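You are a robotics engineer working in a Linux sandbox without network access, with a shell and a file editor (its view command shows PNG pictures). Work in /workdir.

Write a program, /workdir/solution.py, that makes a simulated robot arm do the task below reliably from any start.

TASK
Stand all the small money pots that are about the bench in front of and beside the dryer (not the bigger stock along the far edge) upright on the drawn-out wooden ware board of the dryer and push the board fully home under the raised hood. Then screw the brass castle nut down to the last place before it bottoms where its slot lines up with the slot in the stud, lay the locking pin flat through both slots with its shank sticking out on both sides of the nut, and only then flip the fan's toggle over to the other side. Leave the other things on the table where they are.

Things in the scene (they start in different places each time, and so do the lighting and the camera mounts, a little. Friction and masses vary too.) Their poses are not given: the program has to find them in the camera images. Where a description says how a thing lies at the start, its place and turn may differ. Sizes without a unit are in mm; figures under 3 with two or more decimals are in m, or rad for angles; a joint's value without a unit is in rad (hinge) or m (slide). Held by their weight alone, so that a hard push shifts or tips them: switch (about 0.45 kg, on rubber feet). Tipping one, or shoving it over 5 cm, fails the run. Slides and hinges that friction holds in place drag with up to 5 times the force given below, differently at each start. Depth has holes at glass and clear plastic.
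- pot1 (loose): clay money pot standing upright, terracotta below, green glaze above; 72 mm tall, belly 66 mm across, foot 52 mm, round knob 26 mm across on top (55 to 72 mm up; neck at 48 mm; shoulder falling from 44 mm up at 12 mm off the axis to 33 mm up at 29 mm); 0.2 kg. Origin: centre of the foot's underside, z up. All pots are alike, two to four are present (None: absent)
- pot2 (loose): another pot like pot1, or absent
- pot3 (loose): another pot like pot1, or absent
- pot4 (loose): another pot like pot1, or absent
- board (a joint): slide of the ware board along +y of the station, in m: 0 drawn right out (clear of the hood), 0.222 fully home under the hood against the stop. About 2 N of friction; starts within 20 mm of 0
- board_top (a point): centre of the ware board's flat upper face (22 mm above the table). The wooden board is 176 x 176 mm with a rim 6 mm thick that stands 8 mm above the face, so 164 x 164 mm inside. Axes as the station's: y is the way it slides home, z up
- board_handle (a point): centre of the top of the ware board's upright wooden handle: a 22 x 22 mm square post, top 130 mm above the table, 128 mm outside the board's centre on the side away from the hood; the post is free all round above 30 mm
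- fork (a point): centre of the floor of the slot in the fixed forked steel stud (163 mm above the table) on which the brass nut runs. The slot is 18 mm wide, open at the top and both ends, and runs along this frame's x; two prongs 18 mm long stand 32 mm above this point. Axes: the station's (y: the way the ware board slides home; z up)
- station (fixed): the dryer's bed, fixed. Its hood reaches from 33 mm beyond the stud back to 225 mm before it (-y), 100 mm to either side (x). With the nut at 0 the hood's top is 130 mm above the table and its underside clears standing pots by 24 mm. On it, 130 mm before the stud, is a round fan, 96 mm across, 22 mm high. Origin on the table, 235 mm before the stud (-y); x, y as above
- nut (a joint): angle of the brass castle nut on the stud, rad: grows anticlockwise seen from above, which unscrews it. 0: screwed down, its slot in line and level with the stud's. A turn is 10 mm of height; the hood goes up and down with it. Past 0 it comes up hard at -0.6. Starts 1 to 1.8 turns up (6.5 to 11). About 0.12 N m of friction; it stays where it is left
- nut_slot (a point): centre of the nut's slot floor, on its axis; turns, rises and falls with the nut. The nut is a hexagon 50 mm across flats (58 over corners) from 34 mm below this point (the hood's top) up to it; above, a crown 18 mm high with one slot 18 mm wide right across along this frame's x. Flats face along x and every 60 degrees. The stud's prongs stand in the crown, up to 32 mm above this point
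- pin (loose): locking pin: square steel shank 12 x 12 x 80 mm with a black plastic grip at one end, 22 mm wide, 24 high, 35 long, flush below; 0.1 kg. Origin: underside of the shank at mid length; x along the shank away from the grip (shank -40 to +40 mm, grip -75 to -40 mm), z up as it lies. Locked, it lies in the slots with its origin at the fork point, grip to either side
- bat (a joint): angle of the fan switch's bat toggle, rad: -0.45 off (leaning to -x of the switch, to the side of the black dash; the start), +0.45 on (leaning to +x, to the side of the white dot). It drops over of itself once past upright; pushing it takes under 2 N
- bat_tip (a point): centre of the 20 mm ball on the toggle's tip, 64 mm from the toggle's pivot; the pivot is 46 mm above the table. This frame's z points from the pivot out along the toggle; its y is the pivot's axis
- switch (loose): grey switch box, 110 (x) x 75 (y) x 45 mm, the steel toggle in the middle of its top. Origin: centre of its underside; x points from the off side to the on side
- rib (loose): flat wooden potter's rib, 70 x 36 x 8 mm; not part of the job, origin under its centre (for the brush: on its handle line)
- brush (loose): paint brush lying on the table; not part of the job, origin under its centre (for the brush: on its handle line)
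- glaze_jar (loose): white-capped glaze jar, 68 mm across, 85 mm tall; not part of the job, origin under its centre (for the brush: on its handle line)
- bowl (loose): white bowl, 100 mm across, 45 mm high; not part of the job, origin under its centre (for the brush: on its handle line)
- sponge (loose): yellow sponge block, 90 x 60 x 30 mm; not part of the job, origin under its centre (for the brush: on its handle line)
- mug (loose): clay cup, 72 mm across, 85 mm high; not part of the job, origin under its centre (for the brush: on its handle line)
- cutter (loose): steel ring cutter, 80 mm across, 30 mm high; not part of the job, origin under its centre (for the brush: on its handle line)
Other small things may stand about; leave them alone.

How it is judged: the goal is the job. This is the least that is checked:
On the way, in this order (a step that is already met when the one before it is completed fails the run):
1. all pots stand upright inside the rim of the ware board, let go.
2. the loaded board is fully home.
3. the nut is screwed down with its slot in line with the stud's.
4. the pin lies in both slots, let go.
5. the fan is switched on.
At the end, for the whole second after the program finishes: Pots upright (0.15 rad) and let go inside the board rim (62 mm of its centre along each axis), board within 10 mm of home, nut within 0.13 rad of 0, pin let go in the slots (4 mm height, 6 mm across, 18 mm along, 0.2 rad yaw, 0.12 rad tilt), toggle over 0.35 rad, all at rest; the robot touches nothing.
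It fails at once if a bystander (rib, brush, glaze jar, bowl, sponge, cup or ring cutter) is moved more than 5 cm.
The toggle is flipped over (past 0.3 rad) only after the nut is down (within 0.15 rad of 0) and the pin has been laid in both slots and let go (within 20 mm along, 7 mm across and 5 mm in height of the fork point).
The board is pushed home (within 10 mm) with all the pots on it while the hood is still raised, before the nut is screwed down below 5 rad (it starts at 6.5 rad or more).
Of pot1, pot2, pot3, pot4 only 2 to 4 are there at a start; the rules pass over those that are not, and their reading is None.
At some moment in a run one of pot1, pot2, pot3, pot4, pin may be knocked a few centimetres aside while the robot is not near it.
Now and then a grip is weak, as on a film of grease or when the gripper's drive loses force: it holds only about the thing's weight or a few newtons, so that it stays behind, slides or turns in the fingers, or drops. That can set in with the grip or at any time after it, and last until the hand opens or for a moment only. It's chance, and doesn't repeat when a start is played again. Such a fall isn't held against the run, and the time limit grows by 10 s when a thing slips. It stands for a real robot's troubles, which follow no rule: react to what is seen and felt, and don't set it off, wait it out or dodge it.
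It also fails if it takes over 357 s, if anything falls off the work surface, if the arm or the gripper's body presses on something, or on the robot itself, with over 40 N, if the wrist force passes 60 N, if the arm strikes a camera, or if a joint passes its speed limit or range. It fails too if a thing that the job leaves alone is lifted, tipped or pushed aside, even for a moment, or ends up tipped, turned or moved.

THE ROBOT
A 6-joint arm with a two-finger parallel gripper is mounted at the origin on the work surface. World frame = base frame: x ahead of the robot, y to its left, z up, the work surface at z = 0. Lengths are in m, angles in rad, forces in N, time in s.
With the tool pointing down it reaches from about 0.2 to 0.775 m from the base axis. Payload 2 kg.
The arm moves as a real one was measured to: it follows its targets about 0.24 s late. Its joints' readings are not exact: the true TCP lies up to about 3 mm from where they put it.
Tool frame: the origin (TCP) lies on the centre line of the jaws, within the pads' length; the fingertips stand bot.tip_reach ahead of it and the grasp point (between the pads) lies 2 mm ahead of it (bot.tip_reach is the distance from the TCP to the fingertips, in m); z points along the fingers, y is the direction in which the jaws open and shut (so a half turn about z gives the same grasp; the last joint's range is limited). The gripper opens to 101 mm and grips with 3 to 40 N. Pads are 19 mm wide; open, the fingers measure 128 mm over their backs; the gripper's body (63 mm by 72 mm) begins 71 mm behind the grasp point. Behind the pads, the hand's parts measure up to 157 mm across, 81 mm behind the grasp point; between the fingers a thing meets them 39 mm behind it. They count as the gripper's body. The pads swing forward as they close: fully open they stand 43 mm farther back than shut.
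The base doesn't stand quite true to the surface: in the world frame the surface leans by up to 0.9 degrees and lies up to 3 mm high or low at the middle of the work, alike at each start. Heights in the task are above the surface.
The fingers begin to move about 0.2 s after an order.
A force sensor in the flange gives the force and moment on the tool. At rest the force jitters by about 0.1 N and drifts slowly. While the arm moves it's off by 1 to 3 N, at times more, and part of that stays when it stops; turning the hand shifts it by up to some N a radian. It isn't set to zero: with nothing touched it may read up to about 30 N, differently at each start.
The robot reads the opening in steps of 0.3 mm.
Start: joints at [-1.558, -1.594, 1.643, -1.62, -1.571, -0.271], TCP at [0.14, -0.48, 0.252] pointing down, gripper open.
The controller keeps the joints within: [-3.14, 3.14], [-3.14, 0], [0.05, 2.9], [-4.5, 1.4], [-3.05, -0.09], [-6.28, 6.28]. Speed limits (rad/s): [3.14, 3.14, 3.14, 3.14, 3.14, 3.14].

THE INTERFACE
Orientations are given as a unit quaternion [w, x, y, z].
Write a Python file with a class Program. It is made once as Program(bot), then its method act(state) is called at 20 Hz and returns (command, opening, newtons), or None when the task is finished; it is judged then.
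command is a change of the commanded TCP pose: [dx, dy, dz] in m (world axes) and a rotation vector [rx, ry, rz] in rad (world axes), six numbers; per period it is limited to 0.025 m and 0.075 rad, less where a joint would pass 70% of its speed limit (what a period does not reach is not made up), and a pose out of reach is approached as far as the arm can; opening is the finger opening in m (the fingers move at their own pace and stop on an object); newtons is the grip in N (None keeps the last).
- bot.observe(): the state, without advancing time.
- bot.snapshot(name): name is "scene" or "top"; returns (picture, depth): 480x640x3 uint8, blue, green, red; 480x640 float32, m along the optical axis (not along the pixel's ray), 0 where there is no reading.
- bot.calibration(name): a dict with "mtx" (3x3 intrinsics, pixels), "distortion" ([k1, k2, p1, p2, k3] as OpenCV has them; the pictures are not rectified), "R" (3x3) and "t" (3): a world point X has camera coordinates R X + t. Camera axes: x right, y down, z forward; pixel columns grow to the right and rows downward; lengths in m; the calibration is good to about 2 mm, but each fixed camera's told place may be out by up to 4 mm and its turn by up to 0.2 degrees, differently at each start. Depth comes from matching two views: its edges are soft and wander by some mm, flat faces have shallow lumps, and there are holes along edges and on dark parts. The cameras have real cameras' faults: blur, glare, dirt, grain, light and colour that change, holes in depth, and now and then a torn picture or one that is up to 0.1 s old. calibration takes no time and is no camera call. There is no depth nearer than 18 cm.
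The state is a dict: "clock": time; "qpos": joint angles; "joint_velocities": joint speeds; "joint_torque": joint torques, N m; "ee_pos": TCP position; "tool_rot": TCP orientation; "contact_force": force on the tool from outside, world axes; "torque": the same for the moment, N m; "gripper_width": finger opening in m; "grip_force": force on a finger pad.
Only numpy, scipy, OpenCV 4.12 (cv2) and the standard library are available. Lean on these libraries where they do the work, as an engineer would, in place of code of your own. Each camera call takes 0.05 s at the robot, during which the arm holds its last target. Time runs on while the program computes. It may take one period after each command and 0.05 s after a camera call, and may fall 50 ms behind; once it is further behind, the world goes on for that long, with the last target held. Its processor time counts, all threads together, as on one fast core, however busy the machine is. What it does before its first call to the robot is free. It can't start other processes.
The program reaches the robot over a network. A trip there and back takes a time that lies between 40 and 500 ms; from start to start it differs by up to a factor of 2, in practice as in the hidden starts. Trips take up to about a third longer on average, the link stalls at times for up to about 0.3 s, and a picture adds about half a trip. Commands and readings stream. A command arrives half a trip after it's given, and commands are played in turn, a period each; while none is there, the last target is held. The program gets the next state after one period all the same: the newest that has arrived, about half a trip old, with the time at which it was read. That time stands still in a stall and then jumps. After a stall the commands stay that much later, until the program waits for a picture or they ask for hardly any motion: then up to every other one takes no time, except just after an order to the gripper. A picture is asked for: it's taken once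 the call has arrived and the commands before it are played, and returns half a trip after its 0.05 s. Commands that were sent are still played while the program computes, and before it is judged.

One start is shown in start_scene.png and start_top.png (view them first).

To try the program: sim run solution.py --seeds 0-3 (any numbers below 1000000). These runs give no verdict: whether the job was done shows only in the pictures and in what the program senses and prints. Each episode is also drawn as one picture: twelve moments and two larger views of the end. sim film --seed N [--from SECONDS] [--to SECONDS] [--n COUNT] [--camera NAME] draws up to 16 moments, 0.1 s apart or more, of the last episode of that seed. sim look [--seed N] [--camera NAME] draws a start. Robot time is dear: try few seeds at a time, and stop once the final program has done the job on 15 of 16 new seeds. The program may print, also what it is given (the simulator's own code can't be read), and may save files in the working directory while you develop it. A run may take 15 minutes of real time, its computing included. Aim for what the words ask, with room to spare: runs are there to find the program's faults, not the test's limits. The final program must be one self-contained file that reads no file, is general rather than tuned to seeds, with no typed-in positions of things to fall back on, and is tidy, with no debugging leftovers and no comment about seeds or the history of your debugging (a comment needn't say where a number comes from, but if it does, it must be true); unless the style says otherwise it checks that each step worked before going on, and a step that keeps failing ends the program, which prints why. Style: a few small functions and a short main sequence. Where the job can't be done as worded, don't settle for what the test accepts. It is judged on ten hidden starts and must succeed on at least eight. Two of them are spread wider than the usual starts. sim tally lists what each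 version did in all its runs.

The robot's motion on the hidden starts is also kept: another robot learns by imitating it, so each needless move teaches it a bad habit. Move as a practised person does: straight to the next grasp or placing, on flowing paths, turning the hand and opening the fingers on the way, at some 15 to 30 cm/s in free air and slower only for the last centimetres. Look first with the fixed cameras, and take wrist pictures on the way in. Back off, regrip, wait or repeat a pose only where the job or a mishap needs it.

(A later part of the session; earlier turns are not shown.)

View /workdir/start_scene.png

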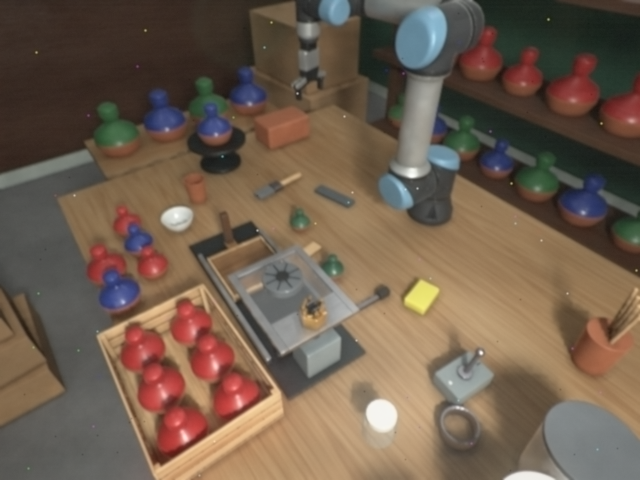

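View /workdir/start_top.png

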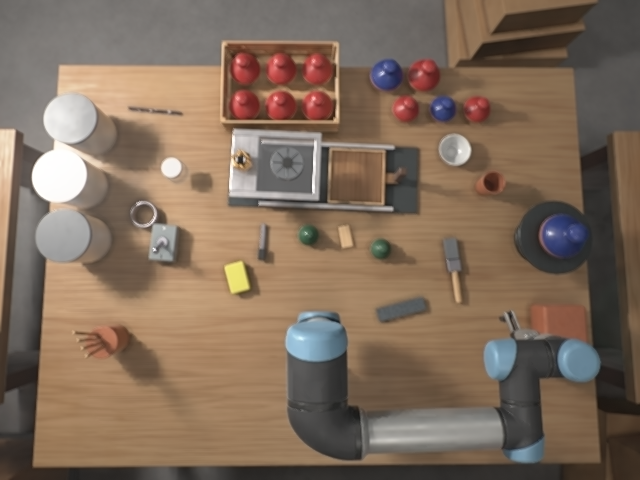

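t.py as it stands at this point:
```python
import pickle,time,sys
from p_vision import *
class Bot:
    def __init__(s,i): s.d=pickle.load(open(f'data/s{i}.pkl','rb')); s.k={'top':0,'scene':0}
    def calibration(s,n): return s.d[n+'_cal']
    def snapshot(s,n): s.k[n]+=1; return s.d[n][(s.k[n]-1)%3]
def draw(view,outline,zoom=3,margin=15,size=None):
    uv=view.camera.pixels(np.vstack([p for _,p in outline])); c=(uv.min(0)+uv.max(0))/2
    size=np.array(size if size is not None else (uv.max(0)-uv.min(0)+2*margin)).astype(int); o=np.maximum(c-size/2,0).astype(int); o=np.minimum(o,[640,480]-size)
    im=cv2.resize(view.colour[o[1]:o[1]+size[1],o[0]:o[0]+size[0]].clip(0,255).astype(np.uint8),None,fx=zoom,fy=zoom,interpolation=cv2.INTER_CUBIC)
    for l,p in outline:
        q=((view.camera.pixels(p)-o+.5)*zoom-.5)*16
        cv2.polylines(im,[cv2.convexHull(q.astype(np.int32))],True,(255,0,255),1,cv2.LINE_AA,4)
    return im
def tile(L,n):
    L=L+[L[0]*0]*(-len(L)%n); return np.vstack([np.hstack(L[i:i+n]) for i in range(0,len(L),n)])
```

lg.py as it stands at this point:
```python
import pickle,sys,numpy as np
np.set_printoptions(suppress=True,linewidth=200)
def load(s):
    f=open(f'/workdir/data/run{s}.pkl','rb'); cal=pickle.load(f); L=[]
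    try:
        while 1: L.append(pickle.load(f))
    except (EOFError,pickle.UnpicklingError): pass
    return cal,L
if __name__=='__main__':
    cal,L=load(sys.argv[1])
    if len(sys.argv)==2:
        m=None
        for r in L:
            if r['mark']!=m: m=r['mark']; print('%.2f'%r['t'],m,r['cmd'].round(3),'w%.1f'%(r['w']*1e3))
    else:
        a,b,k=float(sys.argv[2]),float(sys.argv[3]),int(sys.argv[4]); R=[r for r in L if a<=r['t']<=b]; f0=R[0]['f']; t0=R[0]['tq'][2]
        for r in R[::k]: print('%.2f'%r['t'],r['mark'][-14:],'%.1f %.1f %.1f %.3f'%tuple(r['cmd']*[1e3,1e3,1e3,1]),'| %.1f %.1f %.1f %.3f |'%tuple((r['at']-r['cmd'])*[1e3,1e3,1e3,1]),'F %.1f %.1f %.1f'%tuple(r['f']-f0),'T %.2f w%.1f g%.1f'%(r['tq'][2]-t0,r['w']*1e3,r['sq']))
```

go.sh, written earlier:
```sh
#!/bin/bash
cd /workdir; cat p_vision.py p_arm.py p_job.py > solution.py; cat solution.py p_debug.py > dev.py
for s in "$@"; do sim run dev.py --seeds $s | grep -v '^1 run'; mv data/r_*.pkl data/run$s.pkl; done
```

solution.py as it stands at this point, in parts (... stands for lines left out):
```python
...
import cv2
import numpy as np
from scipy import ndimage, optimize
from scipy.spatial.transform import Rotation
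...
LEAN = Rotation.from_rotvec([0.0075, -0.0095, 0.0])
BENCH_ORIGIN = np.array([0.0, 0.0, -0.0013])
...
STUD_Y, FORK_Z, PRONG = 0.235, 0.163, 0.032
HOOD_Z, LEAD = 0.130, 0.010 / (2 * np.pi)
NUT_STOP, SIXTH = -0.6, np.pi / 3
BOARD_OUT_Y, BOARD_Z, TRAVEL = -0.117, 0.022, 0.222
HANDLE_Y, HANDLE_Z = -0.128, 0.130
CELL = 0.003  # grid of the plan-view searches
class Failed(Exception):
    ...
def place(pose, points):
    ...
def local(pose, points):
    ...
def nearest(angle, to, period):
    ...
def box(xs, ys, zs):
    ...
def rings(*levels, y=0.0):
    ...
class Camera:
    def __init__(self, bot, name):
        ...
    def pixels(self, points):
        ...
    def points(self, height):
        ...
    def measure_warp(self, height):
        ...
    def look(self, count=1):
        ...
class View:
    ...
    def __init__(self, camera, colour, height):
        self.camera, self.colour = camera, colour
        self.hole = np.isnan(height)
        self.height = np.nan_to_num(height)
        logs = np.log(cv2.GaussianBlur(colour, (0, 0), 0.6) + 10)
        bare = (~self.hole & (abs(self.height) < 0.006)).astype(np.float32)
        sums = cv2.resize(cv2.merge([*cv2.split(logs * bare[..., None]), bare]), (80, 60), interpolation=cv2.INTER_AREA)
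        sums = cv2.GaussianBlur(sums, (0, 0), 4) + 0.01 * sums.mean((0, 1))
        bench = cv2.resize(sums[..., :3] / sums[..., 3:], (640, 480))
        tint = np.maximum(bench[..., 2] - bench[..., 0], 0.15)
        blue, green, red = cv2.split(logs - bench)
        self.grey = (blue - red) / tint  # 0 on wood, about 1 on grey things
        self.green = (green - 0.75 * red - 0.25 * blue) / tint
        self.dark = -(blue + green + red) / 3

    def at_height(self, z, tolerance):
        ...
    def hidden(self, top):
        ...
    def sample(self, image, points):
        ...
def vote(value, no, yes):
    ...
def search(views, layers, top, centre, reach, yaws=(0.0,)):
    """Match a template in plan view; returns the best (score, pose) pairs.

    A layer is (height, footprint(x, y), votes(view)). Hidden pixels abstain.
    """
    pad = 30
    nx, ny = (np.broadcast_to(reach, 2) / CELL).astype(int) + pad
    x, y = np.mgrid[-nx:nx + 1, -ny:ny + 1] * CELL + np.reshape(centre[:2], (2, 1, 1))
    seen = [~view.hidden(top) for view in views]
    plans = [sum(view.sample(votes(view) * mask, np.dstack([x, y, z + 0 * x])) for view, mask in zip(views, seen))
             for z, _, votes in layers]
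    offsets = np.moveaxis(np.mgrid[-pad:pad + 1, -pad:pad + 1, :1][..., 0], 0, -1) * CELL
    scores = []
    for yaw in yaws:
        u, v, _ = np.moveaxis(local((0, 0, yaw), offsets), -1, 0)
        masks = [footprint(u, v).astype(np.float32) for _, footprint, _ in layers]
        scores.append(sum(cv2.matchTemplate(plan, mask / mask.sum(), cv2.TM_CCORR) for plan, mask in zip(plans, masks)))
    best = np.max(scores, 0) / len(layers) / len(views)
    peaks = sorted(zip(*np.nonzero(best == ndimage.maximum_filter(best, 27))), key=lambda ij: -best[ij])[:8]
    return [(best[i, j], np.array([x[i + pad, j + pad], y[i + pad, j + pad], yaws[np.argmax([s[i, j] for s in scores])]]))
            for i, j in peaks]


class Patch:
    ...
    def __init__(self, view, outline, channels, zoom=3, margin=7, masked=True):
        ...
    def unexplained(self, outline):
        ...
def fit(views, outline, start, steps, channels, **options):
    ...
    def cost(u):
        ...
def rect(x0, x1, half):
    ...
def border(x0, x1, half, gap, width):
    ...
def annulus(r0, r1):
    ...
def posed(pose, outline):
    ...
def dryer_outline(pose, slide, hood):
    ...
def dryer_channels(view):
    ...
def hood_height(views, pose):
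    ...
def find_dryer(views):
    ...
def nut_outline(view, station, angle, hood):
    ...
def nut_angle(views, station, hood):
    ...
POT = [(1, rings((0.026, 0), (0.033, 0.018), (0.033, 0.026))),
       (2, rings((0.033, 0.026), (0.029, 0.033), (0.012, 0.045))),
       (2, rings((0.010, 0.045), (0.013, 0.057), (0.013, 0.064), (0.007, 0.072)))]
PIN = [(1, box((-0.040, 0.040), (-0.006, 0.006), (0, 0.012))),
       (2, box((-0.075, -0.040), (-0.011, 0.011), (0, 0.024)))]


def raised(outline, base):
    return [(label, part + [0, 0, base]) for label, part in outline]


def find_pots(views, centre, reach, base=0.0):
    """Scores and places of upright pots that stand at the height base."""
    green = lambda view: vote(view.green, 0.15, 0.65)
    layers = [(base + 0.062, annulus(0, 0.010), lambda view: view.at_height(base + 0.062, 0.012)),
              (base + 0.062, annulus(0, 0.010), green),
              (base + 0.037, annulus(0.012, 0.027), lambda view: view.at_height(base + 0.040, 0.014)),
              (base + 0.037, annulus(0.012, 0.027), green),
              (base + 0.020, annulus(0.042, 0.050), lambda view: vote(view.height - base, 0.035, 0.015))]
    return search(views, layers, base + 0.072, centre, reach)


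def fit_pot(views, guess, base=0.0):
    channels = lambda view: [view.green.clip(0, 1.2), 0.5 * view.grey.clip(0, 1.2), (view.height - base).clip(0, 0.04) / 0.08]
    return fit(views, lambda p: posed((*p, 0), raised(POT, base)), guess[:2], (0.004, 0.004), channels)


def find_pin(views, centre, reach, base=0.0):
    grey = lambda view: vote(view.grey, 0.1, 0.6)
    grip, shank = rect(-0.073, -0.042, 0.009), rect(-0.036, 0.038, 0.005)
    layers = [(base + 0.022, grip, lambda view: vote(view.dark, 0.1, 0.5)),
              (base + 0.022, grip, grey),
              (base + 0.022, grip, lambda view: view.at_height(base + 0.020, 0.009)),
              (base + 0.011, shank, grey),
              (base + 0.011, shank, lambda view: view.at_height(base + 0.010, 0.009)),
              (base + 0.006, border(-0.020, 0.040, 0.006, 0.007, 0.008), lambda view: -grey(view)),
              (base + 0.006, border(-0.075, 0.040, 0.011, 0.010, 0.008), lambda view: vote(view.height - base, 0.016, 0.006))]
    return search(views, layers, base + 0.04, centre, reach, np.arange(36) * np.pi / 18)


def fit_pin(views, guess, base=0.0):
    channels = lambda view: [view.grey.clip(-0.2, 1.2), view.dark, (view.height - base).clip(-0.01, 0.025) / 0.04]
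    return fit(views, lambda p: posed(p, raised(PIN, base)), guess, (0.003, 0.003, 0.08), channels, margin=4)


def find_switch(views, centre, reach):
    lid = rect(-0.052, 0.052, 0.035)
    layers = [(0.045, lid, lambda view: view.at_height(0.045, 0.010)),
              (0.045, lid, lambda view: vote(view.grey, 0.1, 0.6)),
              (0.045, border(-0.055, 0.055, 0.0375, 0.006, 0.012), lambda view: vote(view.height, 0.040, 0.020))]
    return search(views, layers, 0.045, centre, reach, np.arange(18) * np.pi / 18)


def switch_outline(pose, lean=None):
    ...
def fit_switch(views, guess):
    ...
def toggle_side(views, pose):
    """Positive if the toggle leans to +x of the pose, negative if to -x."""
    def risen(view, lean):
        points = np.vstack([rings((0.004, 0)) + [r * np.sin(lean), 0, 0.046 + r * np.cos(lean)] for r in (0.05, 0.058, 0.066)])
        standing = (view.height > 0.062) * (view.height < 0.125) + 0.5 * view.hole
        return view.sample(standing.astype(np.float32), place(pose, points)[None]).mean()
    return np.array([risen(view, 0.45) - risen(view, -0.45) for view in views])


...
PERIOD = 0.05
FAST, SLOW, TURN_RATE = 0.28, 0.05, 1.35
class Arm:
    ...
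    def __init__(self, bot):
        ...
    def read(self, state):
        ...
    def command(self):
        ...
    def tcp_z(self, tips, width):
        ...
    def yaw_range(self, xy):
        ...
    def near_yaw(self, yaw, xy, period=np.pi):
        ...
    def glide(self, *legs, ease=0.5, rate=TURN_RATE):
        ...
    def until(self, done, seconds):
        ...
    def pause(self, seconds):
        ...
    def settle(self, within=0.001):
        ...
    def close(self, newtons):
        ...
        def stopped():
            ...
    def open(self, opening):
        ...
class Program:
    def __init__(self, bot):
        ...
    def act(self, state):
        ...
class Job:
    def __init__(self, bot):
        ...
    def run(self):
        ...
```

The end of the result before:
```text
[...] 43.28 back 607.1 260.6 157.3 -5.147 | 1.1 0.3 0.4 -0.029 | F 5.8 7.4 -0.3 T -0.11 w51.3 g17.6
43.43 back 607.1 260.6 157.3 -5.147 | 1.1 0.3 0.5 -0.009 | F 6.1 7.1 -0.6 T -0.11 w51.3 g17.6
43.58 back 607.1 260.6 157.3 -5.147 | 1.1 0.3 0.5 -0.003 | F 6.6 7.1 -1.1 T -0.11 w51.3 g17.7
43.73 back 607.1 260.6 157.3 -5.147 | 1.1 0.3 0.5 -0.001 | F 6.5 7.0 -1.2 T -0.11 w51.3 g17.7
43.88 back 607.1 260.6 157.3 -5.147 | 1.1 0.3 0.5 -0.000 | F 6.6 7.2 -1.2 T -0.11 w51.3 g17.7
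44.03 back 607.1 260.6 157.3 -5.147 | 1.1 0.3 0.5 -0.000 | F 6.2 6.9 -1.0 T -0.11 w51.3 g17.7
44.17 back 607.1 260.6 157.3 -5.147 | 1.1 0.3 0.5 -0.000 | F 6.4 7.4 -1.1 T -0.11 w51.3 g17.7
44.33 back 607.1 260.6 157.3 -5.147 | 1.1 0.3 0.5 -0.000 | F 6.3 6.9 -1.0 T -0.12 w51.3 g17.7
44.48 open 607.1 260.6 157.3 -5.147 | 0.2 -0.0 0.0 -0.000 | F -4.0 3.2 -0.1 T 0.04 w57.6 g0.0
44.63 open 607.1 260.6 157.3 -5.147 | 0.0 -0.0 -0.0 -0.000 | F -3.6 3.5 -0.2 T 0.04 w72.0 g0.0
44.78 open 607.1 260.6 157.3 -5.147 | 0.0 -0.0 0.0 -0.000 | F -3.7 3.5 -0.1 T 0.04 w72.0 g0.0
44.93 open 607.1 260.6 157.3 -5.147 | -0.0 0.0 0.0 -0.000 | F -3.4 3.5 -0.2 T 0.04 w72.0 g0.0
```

```bash
cd /workdir; python3 - <<'E'
s=open('p_vision.py').read()
s=s.replace("""        bare = (~self.hole & (abs(self.height) < 0.006)).astype(np.float32)
""","""        bare = ~self.hole & (abs(self.height) < 0.006)
        bare = (bare & (logs[..., 2] > np.median(logs[::8, ::8, 2][bare[::8, ::8]]) - 0.6)).astype(np.float32)
""")
s=s.replace("""        self.green = (green - 0.75 * red - 0.25 * blue) / tint
""","""        share = np.clip((bench[..., 1] - bench[..., 0]) / tint, 0.4, 0.75)
        self.green = (green - share * red - (1 - share) * blue) / tint  # about 0 on wood and on grey things
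""")
s=s.replace("vote(view.green, 0.15, 0.65)","vote(view.green, 0.05, 0.40)").replace("view.green.clip(0, 1.2), 0.5 * view.grey","1.3 * view.green.clip(0, 0.8), 0.5 * view.grey")
open('p_vision.py','w').write(s)
E
cat > v.py <<'E'
from t import *
np.set_printoptions(suppress=True,linewidth=200)
for i in range(12):
    b=Bot(i); cams=[Camera(b,n) for n in ('top','scene')]; V=[c.look(2) for c in cams]
    st,sl,h=find_dryer(V)
    f=lambda W:[round(float(s),2) for s,_ in find_pots(W,(.45,0),(.3,.65))][:6]
    print(i,f(V[:1]),f(V[1:]),f(V))
    print('    ',[[(float(v.sample(v.green,rings((.018,.04))[None]+[*p[:2],0]).mean().round(2))) for v in V] for s,p in find_pots(V,(.45,0),(.3,.65))[:5]])
E
python3 v.py | sed 's/0000*[0-9]*//g;s/9999*[0-9]*/9/g'
```

```text
0 [0.85, 0.46, 0.35, 0.16, 0.1, 0.1] [0.5, 0.44, 0.43, 0.08, 0.07, 0.07] [0.64, 0.44, 0.41, 0.06, 0.04, 0.04]
     [[0.569, 0.319], [0.4, 0.43], [0.15, 0.3], [0.019, 0.079], [0.009, 0.129]]
1 [0.89, 0.88, 0.88, 0.88, 0.45, 0.15] [0.83, 0.82, 0.73, 0.51, 0.44, 0.21] [0.85, 0.85, 0.8, 0.69, 0.44, 0.06]
     [[0.649, 0.689], [0.589, 0.639], [0.579, 0.61], [0.61, 0.36], [0.639, 0.68]]
2 [0.88, 0.87, 0.85, 0.83, 0.39, 0.16] [0.84, 0.79, 0.78, 0.56, 0.44, 0.28] [0.85, 0.83, 0.75, 0.68, 0.41, 0.16]
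     [[0.529, 0.67], [0.6, 0.74], [0.56, 0.689], [0.509, 0.409], [0.37, 0.449]]
3 [0.89, 0.87, 0.86, 0.68, 0.41, 0.16] [0.79, 0.78, 0.72, 0.53, 0.42, 0.1] [0.81, 0.78, 0.73, 0.69, 0.37, 0.05]
     [[0.56, 0.46], [0.54, 0.449], [0.579, 0.5], [0.67, 0.31], [0.37, 0.479]]
4 [0.88, 0.87, 0.85, 0.51, 0.15, 0.1] [0.79, 0.72, 0.72, 0.45, 0.11, 0.05] [0.83, 0.79, 0.79, 0.48, 0.04, 0.04]
     [[0.62, 0.439], [0.66, 0.5], [0.55, 0.529], [0.419, 0.55], [0.029, 0.05]]
5 [0.88, 0.86, 0.84, 0.45, 0.13, 0.1] [0.75, 0.73, 0.68, 0.42, 0.1, 0.07] [0.78, 0.76, 0.74, 0.42, 0.06, 0.04]
     [[0.61, 0.46], [0.8, 0.469], [0.62, 0.449], [0.569, 0.54], [-0.019, 0.05]]
6 [0.84, 0.82, 0.82, 0.42, 0.15, 0.11] [0.59, 0.51, 0.44, 0.4, 0.11, 0.06] [0.65, 0.63, 0.62, 0.39, 0.05, 0.04]
     [[0.46, 0.289], [0.49, 0.33], [0.509, 0.209], [0.529, 0.55], [-0.009, -0.009]]
7 [0.87, 0.84, 0.83, 0.82, 0.53, 0.15] [0.65, 0.63, 0.63, 0.49, 0.44, 0.11] [0.73, 0.73, 0.72, 0.65, 0.48, 0.05]
     [[0.529, 0.34], [0.519, 0.319], [0.509, 0.37], [0.469, 0.33], [0.479, 0.6]]
8 [0.86, 0.81, 0.81, 0.77, 0.43, 0.15] [0.79, 0.74, 0.74, 0.72, 0.4, 0.11] [0.8, 0.77, 0.76, 0.74, 0.4, 0.07]
     [[0.529, 0.54], [0.49, 0.5], [0.49, 0.49], [0.469, 0.49], [0.439, 0.36]]
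9 [0.9, 0.89, 0.74, 0.19, 0.16, 0.1] [0.76, 0.66, 0.66, 0.4, 0.1, 0.07] [0.81, 0.75, 0.56, 0.23, 0.06, 0.05]
     [[0.86, 0.43], [0.949, 0.4], [0.709, 0.34], [0.27, 0.379], [0.0, -0.019]]
10 [0.89, 0.89, 0.85, 0.81, 0.42, 0.15] [0.83, 0.78, 0.74, 0.73, 0.44, 0.11] [0.84, 0.82, 0.78, 0.72, 0.42, 0.05]
     [[0.67, 0.589], [0.589, 0.529], [0.689, 0.56], [0.54, 0.49], [0.379, 0.579]]
11 [0.87, 0.86, 0.83, 0.15, 0.1, 0.1] [0.7, 0.64, 0.49, 0.42, 0.11, 0.06] [0.75, 0.73, 0.61, 0.18, 0.05, 0.04]
     [[0.689, 0.379], [0.529, 0.379], [0.469, 0.3], [0.189, 0.479], [0.019, -0.029]]
```

```bash
cd /workdir; python3 - <<'E'
s=open('p_vision.py').read()
s=s.replace("""        self.green = (green - share * red - (1 - share) * blue) / tint  # about 0 on wood and on grey things
""","""        green = (green - share * red - (1 - share) * blue) / tint
        self.green = np.minimum(green, 0.7 * self.grey)  # about 0 on wood, grey and yellow things
""")
a=s.index("def find_pots"); b=s.index("def fit_pot")
s=s[:a]+'''def match_pots(views, centre, reach, base=0.0):
    """Scores and places of upright pots that stand at the height base."""
    green = lambda view: vote(view.green, 0.05, 0.35)
    layers = [(base + 0.062, annulus(0, 0.010), lambda view: view.at_height(base + 0.062, 0.012)),
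              (base + 0.062, annulus(0, 0.010), green),
              (base + 0.037, annulus(0.012, 0.027), lambda view: view.at_height(base + 0.040, 0.014)),
              (base + 0.037, annulus(0.012, 0.027), green),
              (base + 0.020, annulus(0.042, 0.050), lambda view: vote(view.height - base, 0.035, 0.015))]
    return search(views, layers, base + 0.072, centre, reach)


'''+s[b:]
s=s.replace("def find_pin","def match_pin").replace("def find_switch","def match_switch")
s=s.replace("return np.array([risen(view, 0.45) - risen(view, -0.45) for view in views])","return np.mean([risen(view, 0.45) - risen(view, -0.45) for view in views])")
s=s.replace("ndimage.maximum_filter(best, 27)","ndimage.maximum_filter(best, 25)")
s+='''

def clutter(view):
    """Points on everything that stands on the bench, the robot left out."""
    height = cv2.medianBlur(view.height, 3)
    robot = cv2.dilate((height > 0.23).astype(np.uint8), np.ones((13, 13))) > 0
    points = view.camera.points(height)[(height > 0.016) & ~robot]
    return points[(points[:, 0] < 0.8) & (np.hypot(points[:, 0], points[:, 1]) > 0.2) & (abs(points[:, 1]) < 0.8)]


def distance_to_line(points, a, b):
    """Distance in plan from points to the segment from a to b."""
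    a, span = np.asarray(a)[:2], np.subtract(b[:2], a[:2])
    along = np.clip((points[:, :2] - a) @ span / (span @ span + 1e-12), 0, 1)
    return np.linalg.norm(points[:, :2] - a - along[:, None] * span, axis=1)


def hand_room(points, pose, tips, opening):
    """The gap between the hand at (x, y, yaw), fingertips at the height tips, and the points."""
    x, y, h = (local(pose, points) - [0, 0, tips]).T
    half_x = np.interp(h, (0.028, 0.032, 0.070, 0.075), (0.010, 0.016, 0.016, 0.032))
    half_y = opening / 2 + np.interp(h, (0.025, 0.045), (0.014, 0.030))
    return np.maximum(abs(x) - half_x, abs(y) - half_y)[h > -0.004].min(initial=1.0)
'''
open('p_vision.py','w').write(s)
E
python3 - <<'E'
import os; os.chdir('/workdir')
s=open('v.py').read().replace('find_pots','match_pots'); s=s[:s.index("    print('    '")]+'''    pin=fit_pin(V,match_pin(V,(.42,.15),(.25,.45))[0][1]); C=clutter(V[0]); C=C[distance_to_line(C,place(pin,(-.072,0,0)),place(pin,(.04,0,0)))>.018]
    print('   room',[[round(hand_room(C,(*place(pin,(a,0,0))[:2],pin[2]),.004,o)*1000) for a in (-.057,-.05,-.044)] for o in (.042,.032)],len(C))
'''
exec(s)
E
cat > p_job.py <<'E'


# --------------------------------------------------------------------- job

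KNOB, POST, FLATS, PIN_GRIP = 0.026, 0.022, 0.050, 0.022  # widths in the jaws
TRIES = 4


class Job:
    def __init__(self, bot):
        self.arm = Arm(bot)
        self.top, self.scene = Camera(bot, "top"), Camera(bot, "scene")
        self.lookout = self.arm.pose.copy()

    def run(self):
        self.survey()
        yield from self.load_pots()
        yield from self.push_board()
        yield from self.screw_nut()
        yield from self.lay_pin()
        yield from self.flip_toggle()
        print("Done.")

    def survey(self):
        views = [self.top.look(2), self.scene.look(2)]
        self.station, self.slide, self.hood = find_dryer(views)
        self.nut = nut_angle(views, self.station, self.hood)
        self.loose = [np.r_[fit_pot(views, pose), 0] for score, pose in match_pots(views, (0.45, 0), (0.3, 0.65)) if score > 0.25]
        self.loaded = []
        self.pin = np.r_[fit_pin(views, match_pin(views, (0.42, 0.15), (0.25, 0.45))[0][1]), 0]
        self.switch = fit_switch(views, match_switch(views, (0.45, 0.2), (0.3, 0.45))[0][1])
        if toggle_side(views, self.switch) > 0:
            self.switch[2] += np.pi
        points = clutter(views[0])
        for pot in self.loose:
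            points = points[distance_to_line(points, pot, pot) > 0.042]
        self.clutter = points[distance_to_line(points, *place(self.pin, [(-0.072, 0, 0), (0.04, 0, 0)])) > 0.018]
        print('survey', self.station.round(4), round(self.slide, 4), round(self.nut, 2), len(self.loose))

    def obstacles(self):
        handle = box((-0.011, 0.011), BOARD_OUT_Y + self.slide + HANDLE_Y + np.array([-0.011, 0.011]), (HANDLE_Z,))
        hood = box(np.linspace(-0.1, 0.1, 21), np.linspace(0.010, 0.268, 27), (self.hood,))
        pots = [rings((0.033, 0.035), (0.013, 0.072)) + pot for pot in self.loose + self.loaded]
        return np.vstack([self.clutter, place(self.station, np.vstack([handle, hood])), *pots])

    def skyline(self, a, b, radius):
        points = self.obstacles()
        return points[distance_to_line(points, a, b) < radius, 2].max(initial=0.0)

    def route(self, goal, hang, radius, lift=0.03):
        """Legs up, across and down to the goal, for a load that hangs this far below the TCP."""
        start = self.arm.pose
        z = max(self.skyline(start, goal, radius) + 0.03 + hang, start[2] + lift, goal[2])
        return [([*start[:2], z, start[3]], FAST), ([*goal[:2], z, goal[3]], FAST), (goal, FAST)]

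    def shift_world(self, shift):
        shift = np.r_[shift, 0]
        for point in (self.station, self.switch, self.top.eye, self.scene.eye, self.clutter, *self.loaded):
            point += shift
        self.pin[:2] += shift[:2]

    def load_pots(self):
        arm = self.arm
        slots = [place(self.station, (0.043 * i, BOARD_OUT_Y + self.slide + 0.043 * j, BOARD_Z))
                 for i, j in ((1, 1), (1, -1), (-1, 1), (-1, -1))][-len(self.loose):]
        for slot in slots:
            k = np.argmin([np.linalg.norm(pot[:2] - arm.pose[:2]) for pot in self.loose])
            pot = self.loose.pop(k)
            z = arm.tcp_z(0.051, KNOB)
            down = arm.near_yaw(self.station[2] + np.pi / 2, slot)
            points = self.obstacles()
            yaw = max(down + np.arange(-6, 7) * np.pi / 12,
                      key=lambda a: min(hand_room(points, (*pot[:2], a), 0.051, 0.056), 0.025) - 0.003 * abs(a - down))
            arm.opening = 0.056
            yield from arm.glide(*self.route([*pot[:2], z + 0.08, yaw], 0.017, 0.06))
            view = self.scene.look()
            found = match_pots([view], pot, 0.08)
            seen = fit_pot([view], found[0][1])
            print('pot', pot.round(3), round(found[0][0], 2), ((seen - pot[:2]) * 1000).round(1))
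            if np.linalg.norm(seen - pot[:2]) > 0.009:
                pot[:2] = seen
            yield from arm.glide(([*pot[:2], z + 0.04, yaw], FAST), ([*pot[:2], z + 0.015, yaw], 0.15), ([*pot[:2], z, yaw], SLOW * 1.5))
            yield from arm.settle(0.01)
            width = yield from arm.close(15)
            print('width', width)
            goal = np.r_[slot[:2], z + BOARD_Z + 0.001, down]
            yield from arm.glide(*self.route(goal + [0, 0, 0.02, 0], z, 0.055), (goal, SLOW))
            yield from arm.settle(0.002)
            print('width', arm.width)
            yield from arm.open(0.056)
            self.loaded.append(slot)

    def centre_jaws(self, width, rest):
        """Shift along the jaws until they hold a fixed thing of this width evenly."""
        arm = self.arm
        along = place((0, 0, arm.pose[3]), (0, 1, 0))
        push = (arm.force - rest) @ along
        gap = np.clip(arm.width - width, 0, 0.02) / 2 * np.sign(push) if abs(push) > 5 else 0
        shift = along * ((arm.at - arm.pose)[:3] @ along + gap)
        print('centre', arm.width, push, shift * 1000)
        if np.linalg.norm(shift) > 0.0007:
            yield from arm.glide((arm.pose + np.r_[shift, 0], 0.03), ease=0.2)
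            yield from arm.pause(0.35)
        return shift[:2]

    def push_board(self):
        arm = self.arm
        ahead = np.r_[place((0, 0, self.station[2]), (0, 1, 0)), 0]
        post = place(self.station, (0, BOARD_OUT_Y + self.slide + HANDLE_Y - 0.001, 0))
        goal = np.r_[post[:2], arm.tcp_z(HANDLE_Z - 0.024, POST), arm.near_yaw(self.station[2] + np.pi / 2, post)]
        arm.opening = 0.05
        yield from arm.glide(*self.route(goal + [0, 0, 0.05, 0], 0.017, 0.05))
        view = self.top.look()
        print('board', [(round(s, 2), (local(self.station, np.r_[p[:2], 0]) - [0, BOARD_OUT_Y + self.slide, 0]).round(3))
                        for s, p in match_pots([view], place(self.station, (0, BOARD_OUT_Y, 0)), 0.1, BOARD_Z) if s > 0.1])
        yield from arm.glide((goal + [0, 0, 0.015, 0], 0.15), (goal, SLOW * 1.5))
        yield from arm.settle(0.002)
        rest = arm.force
        yield from arm.close(11)
        self.shift_world((yield from self.centre_jaws(POST, rest)))
        home = arm.pose + ahead * (TRAVEL - self.slide)
        drags = []
        for _ in arm.glide((home - 0.02 * ahead, 0.15), (home - 0.004 * ahead, 0.04), (home + 0.012 * ahead, 0.012)):
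            drag = (rest - arm.force) @ ahead[:3]
            if (home - arm.at) @ ahead > 0.02:
                drags.append(drag)
            elif drag > np.median(drags[len(drags) // 2:]) + 6:
                break
            yield
        print('home', (arm.at - home) @ ahead, drag, np.median(drags))
        self.slide = TRAVEL
        yield from arm.open(0.05)

    def screw_nut(self):
        arm = self.arm
        stud = place(self.station, (0, STUD_Y, 0))[:2]
        low, high = arm.yaw_range(stud)
        flats = self.station[2] + SIXTH / 2
        yaw = nearest(flats + self.nut, min(max(low + self.nut + 1.5, arm.pose[3]), high - SIXTH / 2), SIXTH)
        goal = np.r_[stud, arm.tcp_z(HOOD_Z + self.nut * LEAD + 0.019, FLATS), yaw]
        arm.opening = 0.074
        yield from arm.glide(*self.route(goal + [0, 0, 0.045, 0], 0.005, 0.06), (goal + [0, 0, 0.015, 0], 0.12), (goal, SLOW))
        yield from arm.settle(0.002)
        rest = arm.force
        yield from arm.close(10)
        yield from self.centre_jaws(FLATS, rest)
        arm.newtons = 20
        zero = yaw - self.nut
        track, twists, rate = [], [], 0
        while arm.pose[3] > low:
            track.append((np.exp(1j * arm.at[3]), complex(*(arm.at[:2] + (arm.force - rest)[:2] / 40000))))
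            turned, places = np.array(track[-120:]).T
            spread = turned - turned.mean()
            offset = np.vdot(spread, places - places.mean()) / (np.vdot(spread, spread).real + 0.03)
            axis = places.mean() - offset * turned.mean()
            rate = min(rate + 0.07, TURN_RATE, 0.3 + 3 * max(arm.pose[3] - zero - NUT_STOP - 0.15, 0))
            arm.pose[2:] -= np.array([LEAD, 1]) * rate * PERIOD
            aim = axis + offset * np.exp(1j * arm.pose[3])
            arm.pose[:2] += np.clip([aim.real, aim.imag] - arm.pose[:2], -0.0005, 0.0005)
            twists.append(arm.twist)
            if len(twists) > 25 and arm.twist - np.median(twists[-25:]) > 0.4:
                break
            yield
        print('stop', arm.at[3] - zero, nearest(arm.at[3] - NUT_STOP - flats, 0, SIXTH), arm.width, 'axis', (axis - complex(*stud)) * 1000, offset * 1000)
        yaw = nearest(flats, arm.at[3] - NUT_STOP, SIXTH)
        aim = axis + offset * np.exp(1j * yaw)
        yield from arm.glide(([aim.real, aim.imag, arm.pose[2] + (yaw - arm.pose[3]) * LEAD, yaw], FAST), rate=0.9)
        yield from arm.settle(0.001 + 0.002)
        yield from arm.until(lambda: abs(arm.at[3] - yaw) < 0.01, 1)
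        print('nut width', arm.width)
        self.shift_world([axis.real, axis.imag] - stud)
        yield from arm.open(0.074)
        self.hood = HOOD_Z

    def lay_pin(self):
        arm = self.arm
        z = arm.tcp_z(0.004, PIN_GRIP)
        grip = place(self.pin, (-0.055, 0, 0))[:2]
        legs = self.route([*grip, z + 0.11, arm.near_yaw(self.pin[2], grip)], 0.017, 0.06)
        for _ in arm.glide(*legs):
            if arm.at[2] > 0.22:
                arm.opening = 0.04
            yield
        view = self.scene.look()
        found = match_pin([view], self.pin, 0.08)
        seen = fit_pin([view], found[0][1])
        print('pin', found[0][0], (seen - self.pin[:3]).round(4), 'nut', nut_angle([view], self.station, HOOD_Z))
        if np.linalg.norm(seen[:2] - self.pin[:2]) > 0.008:
            self.pin[:3] = seen
        grip = place(self.pin, (-0.055, 0, 0))[:2]
        yaw = arm.near_yaw(self.pin[2], grip)
        yield from arm.glide(([*grip, z + 0.05, yaw], FAST), ([*grip, z + 0.015, yaw], 0.15), ([*grip, z, yaw], SLOW))
        yield from arm.settle(0.005)
        width = yield from arm.close(25)
        print('pin width', width)
        heading = nearest(self.station[2], self.pin[2], np.pi)
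        fork = place(self.station, (0, STUD_Y, 0))
        goal = np.r_[place((*fork[:2], heading), (-0.055, 0, 0))[:2], z + FORK_Z + 0.001, yaw + heading - self.pin[2]]
        yield from arm.glide(*self.route(goal + [0, 0, PRONG + 0.02, 0], z, 0.1))
        yield from arm.settle(0.002)
        view = self.scene.look()
        yield from arm.glide((goal, 0.04))
        yield from arm.settle()
        yield from arm.open(0.04)

    def flip_toggle(self):
        arm = self.arm
        start, end = place(self.switch, [(-0.062, 0, 0), (-0.006, 0, 0)])[:, :2]
        yaw, z = arm.near_yaw(self.switch[2], start), arm.tcp_z(0.094, 0)
        for _ in arm.glide(*self.route([*start, z + 0.06, yaw], 0.017, 0.06)):
            if arm.at[2] > 0.22:
                arm.opening = 0.0
            yield
        view = self.scene.look()
        fork = place(self.station, (0, STUD_Y, 0))
        found = match_pin([view], fork, 0.05, FORK_Z)
        print('pin in slot', found[0][0], local(self.station, np.r_[found[0][1][:2], 0]).round(4), found[0][1][2] - self.station[2])
        yield from arm.glide(([*start, z, yaw], 0.15), ([*end, z, yaw], 0.06), ([*end, z, yaw], 0.06), ease=0.4)
        yield from arm.glide(([*start, z + 0.07, yaw], 0.2))
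        yield from arm.settle(0.01)
        print('toggle', toggle_side([self.scene.look()], self.switch))
E
./go.sh 1; python3 lg.py 1
```

```text
0 [0.86, 0.4, 0.16, 0.1, 0.1, 0.1] [0.5, 0.45, 0.08, 0.07, 0.07, 0.05] [0.65, 0.43, 0.06, 0.04, 0.04, 0.04]
   room [[49, 45, 40], [52, 45, 40]] 29655
1 [0.9, 0.88, 0.88, 0.88, 0.15, 0.11] [0.83, 0.83, 0.73, 0.52, 0.28, 0.16] [0.85, 0.85, 0.8, 0.7, 0.1, 0.07]
   room [[0, 2, 7], [4, 5, 8]] 30554
2 [0.88, 0.87, 0.85, 0.84, 0.16, 0.11] [0.84, 0.79, 0.79, 0.56, 0.36, 0.35] [0.85, 0.82, 0.77, 0.69, 0.2, 0.13]
   room [[19, 19, 19], [24, 24, 24]] 30961
3 [0.89, 0.88, 0.87, 0.69, 0.16, 0.11] [0.81, 0.81, 0.75, 0.54, 0.1, 0.06] [0.84, 0.8, 0.75, 0.7, 0.05, 0.04]
   room [[15, 21, 26], [15, 22, 26]] 29609
4 [0.88, 0.87, 0.86, 0.15, 0.1, 0.1] [0.82, 0.74, 0.73, 0.11, 0.05, 0.05] [0.84, 0.8, 0.8, 0.04, 0.04, 0.03]
   room [[52, 53, 55], [56, 57, 58]] 28482
5 [0.88, 0.87, 0.85, 0.13, 0.1, 0.09] [0.78, 0.77, 0.69, 0.1, 0.07, 0.06] [0.79, 0.77, 0.75, 0.06, 0.04, 0.04]
   room [[64, 71, 71], [64, 71, 76]] 28799
6 [0.85, 0.83, 0.83, 0.15, 0.11, 0.1] [0.67, 0.59, 0.49, 0.11, 0.06, 0.06] [0.69, 0.67, 0.65, 0.05, 0.04, 0.03]
   room [[49, 53, 56], [51, 54, 58]] 30846
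7 [0.88, 0.84, 0.84, 0.84, 0.15, 0.11] [0.73, 0.7, 0.7, 0.57, 0.11, 0.06] [0.78, 0.78, 0.75, 0.71, 0.05, 0.04]
   room [[38, 41, 38], [40, 43, 39]] 29863
8 [0.88, 0.83, 0.82, 0.79, 0.15, 0.1] [0.81, 0.76, 0.75, 0.74, 0.11, 0.1] [0.81, 0.79, 0.78, 0.75, 0.08, 0.06]
   room [[66, 66, 66], [71, 71, 71]] 29317
9 [0.89, 0.87, 0.71, 0.16, 0.1, 0.1] [0.8, 0.72, 0.69, 0.1, 0.07, 0.06] [0.82, 0.77, 0.59, 0.06, 0.05, 0.03]
   room [[11, 11, 11], [16, 16, 16]] 29688
10 [0.9, 0.89, 0.86, 0.82, 0.15, 0.1] [0.83, 0.8, 0.76, 0.74, 0.11, 0.09] [0.84, 0.83, 0.78, 0.73, 0.05, 0.04]
   room [[63, 65, 67], [68, 69, 68]] 28886
11 [0.87, 0.87, 0.84, 0.15, 0.1, 0.1] [0.74, 0.71, 0.54, 0.11, 0.06, 0.06] [0.78, 0.77, 0.65, 0.05, 0.04, 0.03]
   room [[12, 11, 9], [16, 14, 13]] 28822
seed 1: ran (72.25 s, 0.96 s of it while the program computed)
  peaks (forces smoothed over 0.04 s; joint_speed as a share of its limit): {'wrist_N': 21.78, 'joint_speed': 0.48}
  printed:
    survey [0.6291 0.0312 0.0905] 0.001 10.13 4
    pot [ 0.368 -0.315  0.   ] 0.6 [-0.5 -5.3]
    width 0.024727000000000002
    width 0.024727000000000002
    pot [0.459 0.064 0.   ] 0.43 [ 1.9 -1.9]
    width 0.02504
    width 0.02504
    pot [ 0.412 -0.197  0.   ] 0.78 [-0.8 -2.1]
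    width 0.024727000000000002
    width 0.024727000000000002
    pot [ 0.528 -0.361  0.   ] 0.72 [-0.3 -2.1]
    width 0.024727000000000002
    width 0.024727000000000002
    board [(np.float32(0.87), array([-0.047,  0.045,  0.   ])), (np.float32(0.84), array([0.046, 0.04 , 0.   ])), (np.float32(0.79), array([ 0.045, -0.032,  0.   ])), (np.float32(0.6), array([-0.049, -0.039,  0.   ]))]
    centre 0.021910000000000002 -11.338697891689433 [-0.85887352 -0.07797135 -0.        ]
    home -0.0014368419632361064 12.656747111822853 5.235109850272823
    centre 0.05321 -13.60678037318828 [-1.89002527 -1.94319152 -0.        ]
    stop -0.6653190918468583 -0.06531909184685869 0.050393 axis (1.201838783720821-4.910100450827349j) (-4.364327595311185-0.14619501594134116j)
    nut width 0.051645
    pin 0.53394616 [ 0.0001 -0.004   0.001 ] nut 0.06544984694978713
    pin width 0.021284
    pin in slot 0.3272626 [-0.0003  0.232   0.    ] -0.09053509610080744
    toggle 0.99758303
    Done.
seed 1 drawn, picture: /workdir/pics/film_16_1.png
0.00 load_pots/glide [ 0.142 -0.478  0.256 -1.287] w100.8
4.77 load_pots/settle/until [ 0.368 -0.315  0.066 -1.48 ] w56.0
4.88 load_pots/close/until [ 0.368 -0.315  0.066 -1.48 ] w56.0
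5.62 load_pots/glide [ 0.368 -0.315  0.066 -1.48 ] w24.7
8.52 load_pots/settle/until [ 0.678 -0.038  0.089 -1.48 ] w24.7
8.72 load_pots/open/until [ 0.678 -0.038  0.089 -1.48 ] w24.7
9.12 load_pots/glide [ 0.678 -0.038  0.089 -1.48 ] w30.7
12.48 load_pots/settle/until [ 0.459  0.064  0.066 -3.051] w56.0
12.58 load_pots/close/until [ 0.459  0.064  0.066 -3.051] w56.0
13.34 load_pots/glide [ 0.459  0.064  0.066 -3.051] w25.0
16.44 load_pots/settle/until [ 0.686 -0.123  0.089 -1.48 ] w25.0
16.69 load_pots/open/until [ 0.686 -0.123  0.089 -1.48 ] w25.0
17.09 load_pots/glide [ 0.686 -0.123  0.089 -1.48 ] w32.2
19.96 load_pots/settle/until [ 0.412 -0.197  0.066 -1.48 ] w56.0
20.06 load_pots/close/until [ 0.412 -0.197  0.066 -1.48 ] w56.0
20.75 load_pots/glide [ 0.412 -0.197  0.066 -1.48 ] w24.7
22.91 load_pots/settle/until [ 0.593 -0.045  0.089 -1.48 ] w24.7
23.11 load_pots/open/until [ 0.593 -0.045  0.089 -1.48 ] w24.7
23.50 load_pots/glide [ 0.593 -0.045  0.089 -1.48 ] w29.7
26.50 load_pots/settle/until [ 0.528 -0.361  0.066 -1.48 ] w56.0
26.56 load_pots/close/until [ 0.528 -0.361  0.066 -1.48 ] w56.0
27.26 load_pots/glide [ 0.528 -0.361  0.066 -1.48 ] w24.7
29.41 load_pots/settle/until [ 0.601 -0.131  0.089 -1.48 ] w24.7
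29.66 load_pots/open/until [ 0.601 -0.131  0.089 -1.48 ] w24.7
30.06 push_board/glide [ 0.601 -0.131  0.089 -1.48 ] w28.8
32.27 push_board/settle/until [ 0.651 -0.213  0.121 -1.48 ] w50.1
32.58 push_board/close/until [ 0.651 -0.213  0.121 -1.48 ] w50.1
33.27 push_board/centre_jaws/glide [ 0.651 -0.213  0.121 -1.48 ] w21.9
33.42 push_board/centre_jaws/pause/until [ 0.65  -0.213  0.121 -1.48 ] w21.9
33.77 push_board [ 0.65  -0.213  0.121 -1.48 ] w21.9
36.42 push_board/open/until [ 0.63   0.012  0.121 -1.48 ] w21.9
36.83 screw_nut/glide [ 0.63   0.012  0.121 -1.48 ] w27.9
43.38 screw_nut/settle/until [0.607 0.265 0.174 5.512] w73.9
43.67 screw_nut/close/until [0.607 0.265 0.174 5.512] w73.9
44.38 screw_nut/centre_jaws/glide [0.607 0.265 0.174 5.512] w53.2
44.57 screw_nut/centre_jaws/pause/until [0.605 0.263 0.174 5.512] w53.2
44.92 screw_nut [0.605 0.263 0.174 5.508] w51.0
54.52 screw_nut/glide [ 0.605  0.257  0.157 -5.416] w50.4
55.83 screw_nut/settle/until [ 0.609  0.256  0.158 -4.622] w51.6
56.02 screw_nut/until [ 0.609  0.256  0.158 -4.622] w51.6
56.27 screw_nut/open/until [ 0.609  0.256  0.158 -4.622] w51.6
56.67 lay_pin [ 0.609  0.256  0.159 -4.622] w56.7
58.67 lay_pin/glide [ 0.349  0.264  0.129 -3.498] w40.1
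60.27 lay_pin/settle/until [ 0.349  0.264  0.019 -3.498] w40.1
60.42 lay_pin/close/until [ 0.349  0.264  0.019 -3.498] w40.1
61.07 lay_pin/glide [ 0.349  0.264  0.019 -3.498] w21.3
63.02 lay_pin/settle/until [ 0.553  0.255  0.235 -3.051] w21.3
63.46 lay_pin/glide [ 0.553  0.255  0.235 -3.051] w21.3
65.47 lay_pin/settle/until [ 0.553  0.255  0.183 -3.051] w21.3
65.72 lay_pin/open/until [ 0.553  0.255  0.183 -3.051] w21.3
66.12 flip_toggle [ 0.553  0.255  0.183 -3.051] w27.5
67.62 flip_toggle/glide [ 0.407  0.38   0.171 -3.215] w0.0
70.49 flip_toggle/settle/until [ 0.407  0.38   0.181 -3.215] w-0.0
70.64  [ 0.407  0.38   0.181 -3.215] w-0.0
```

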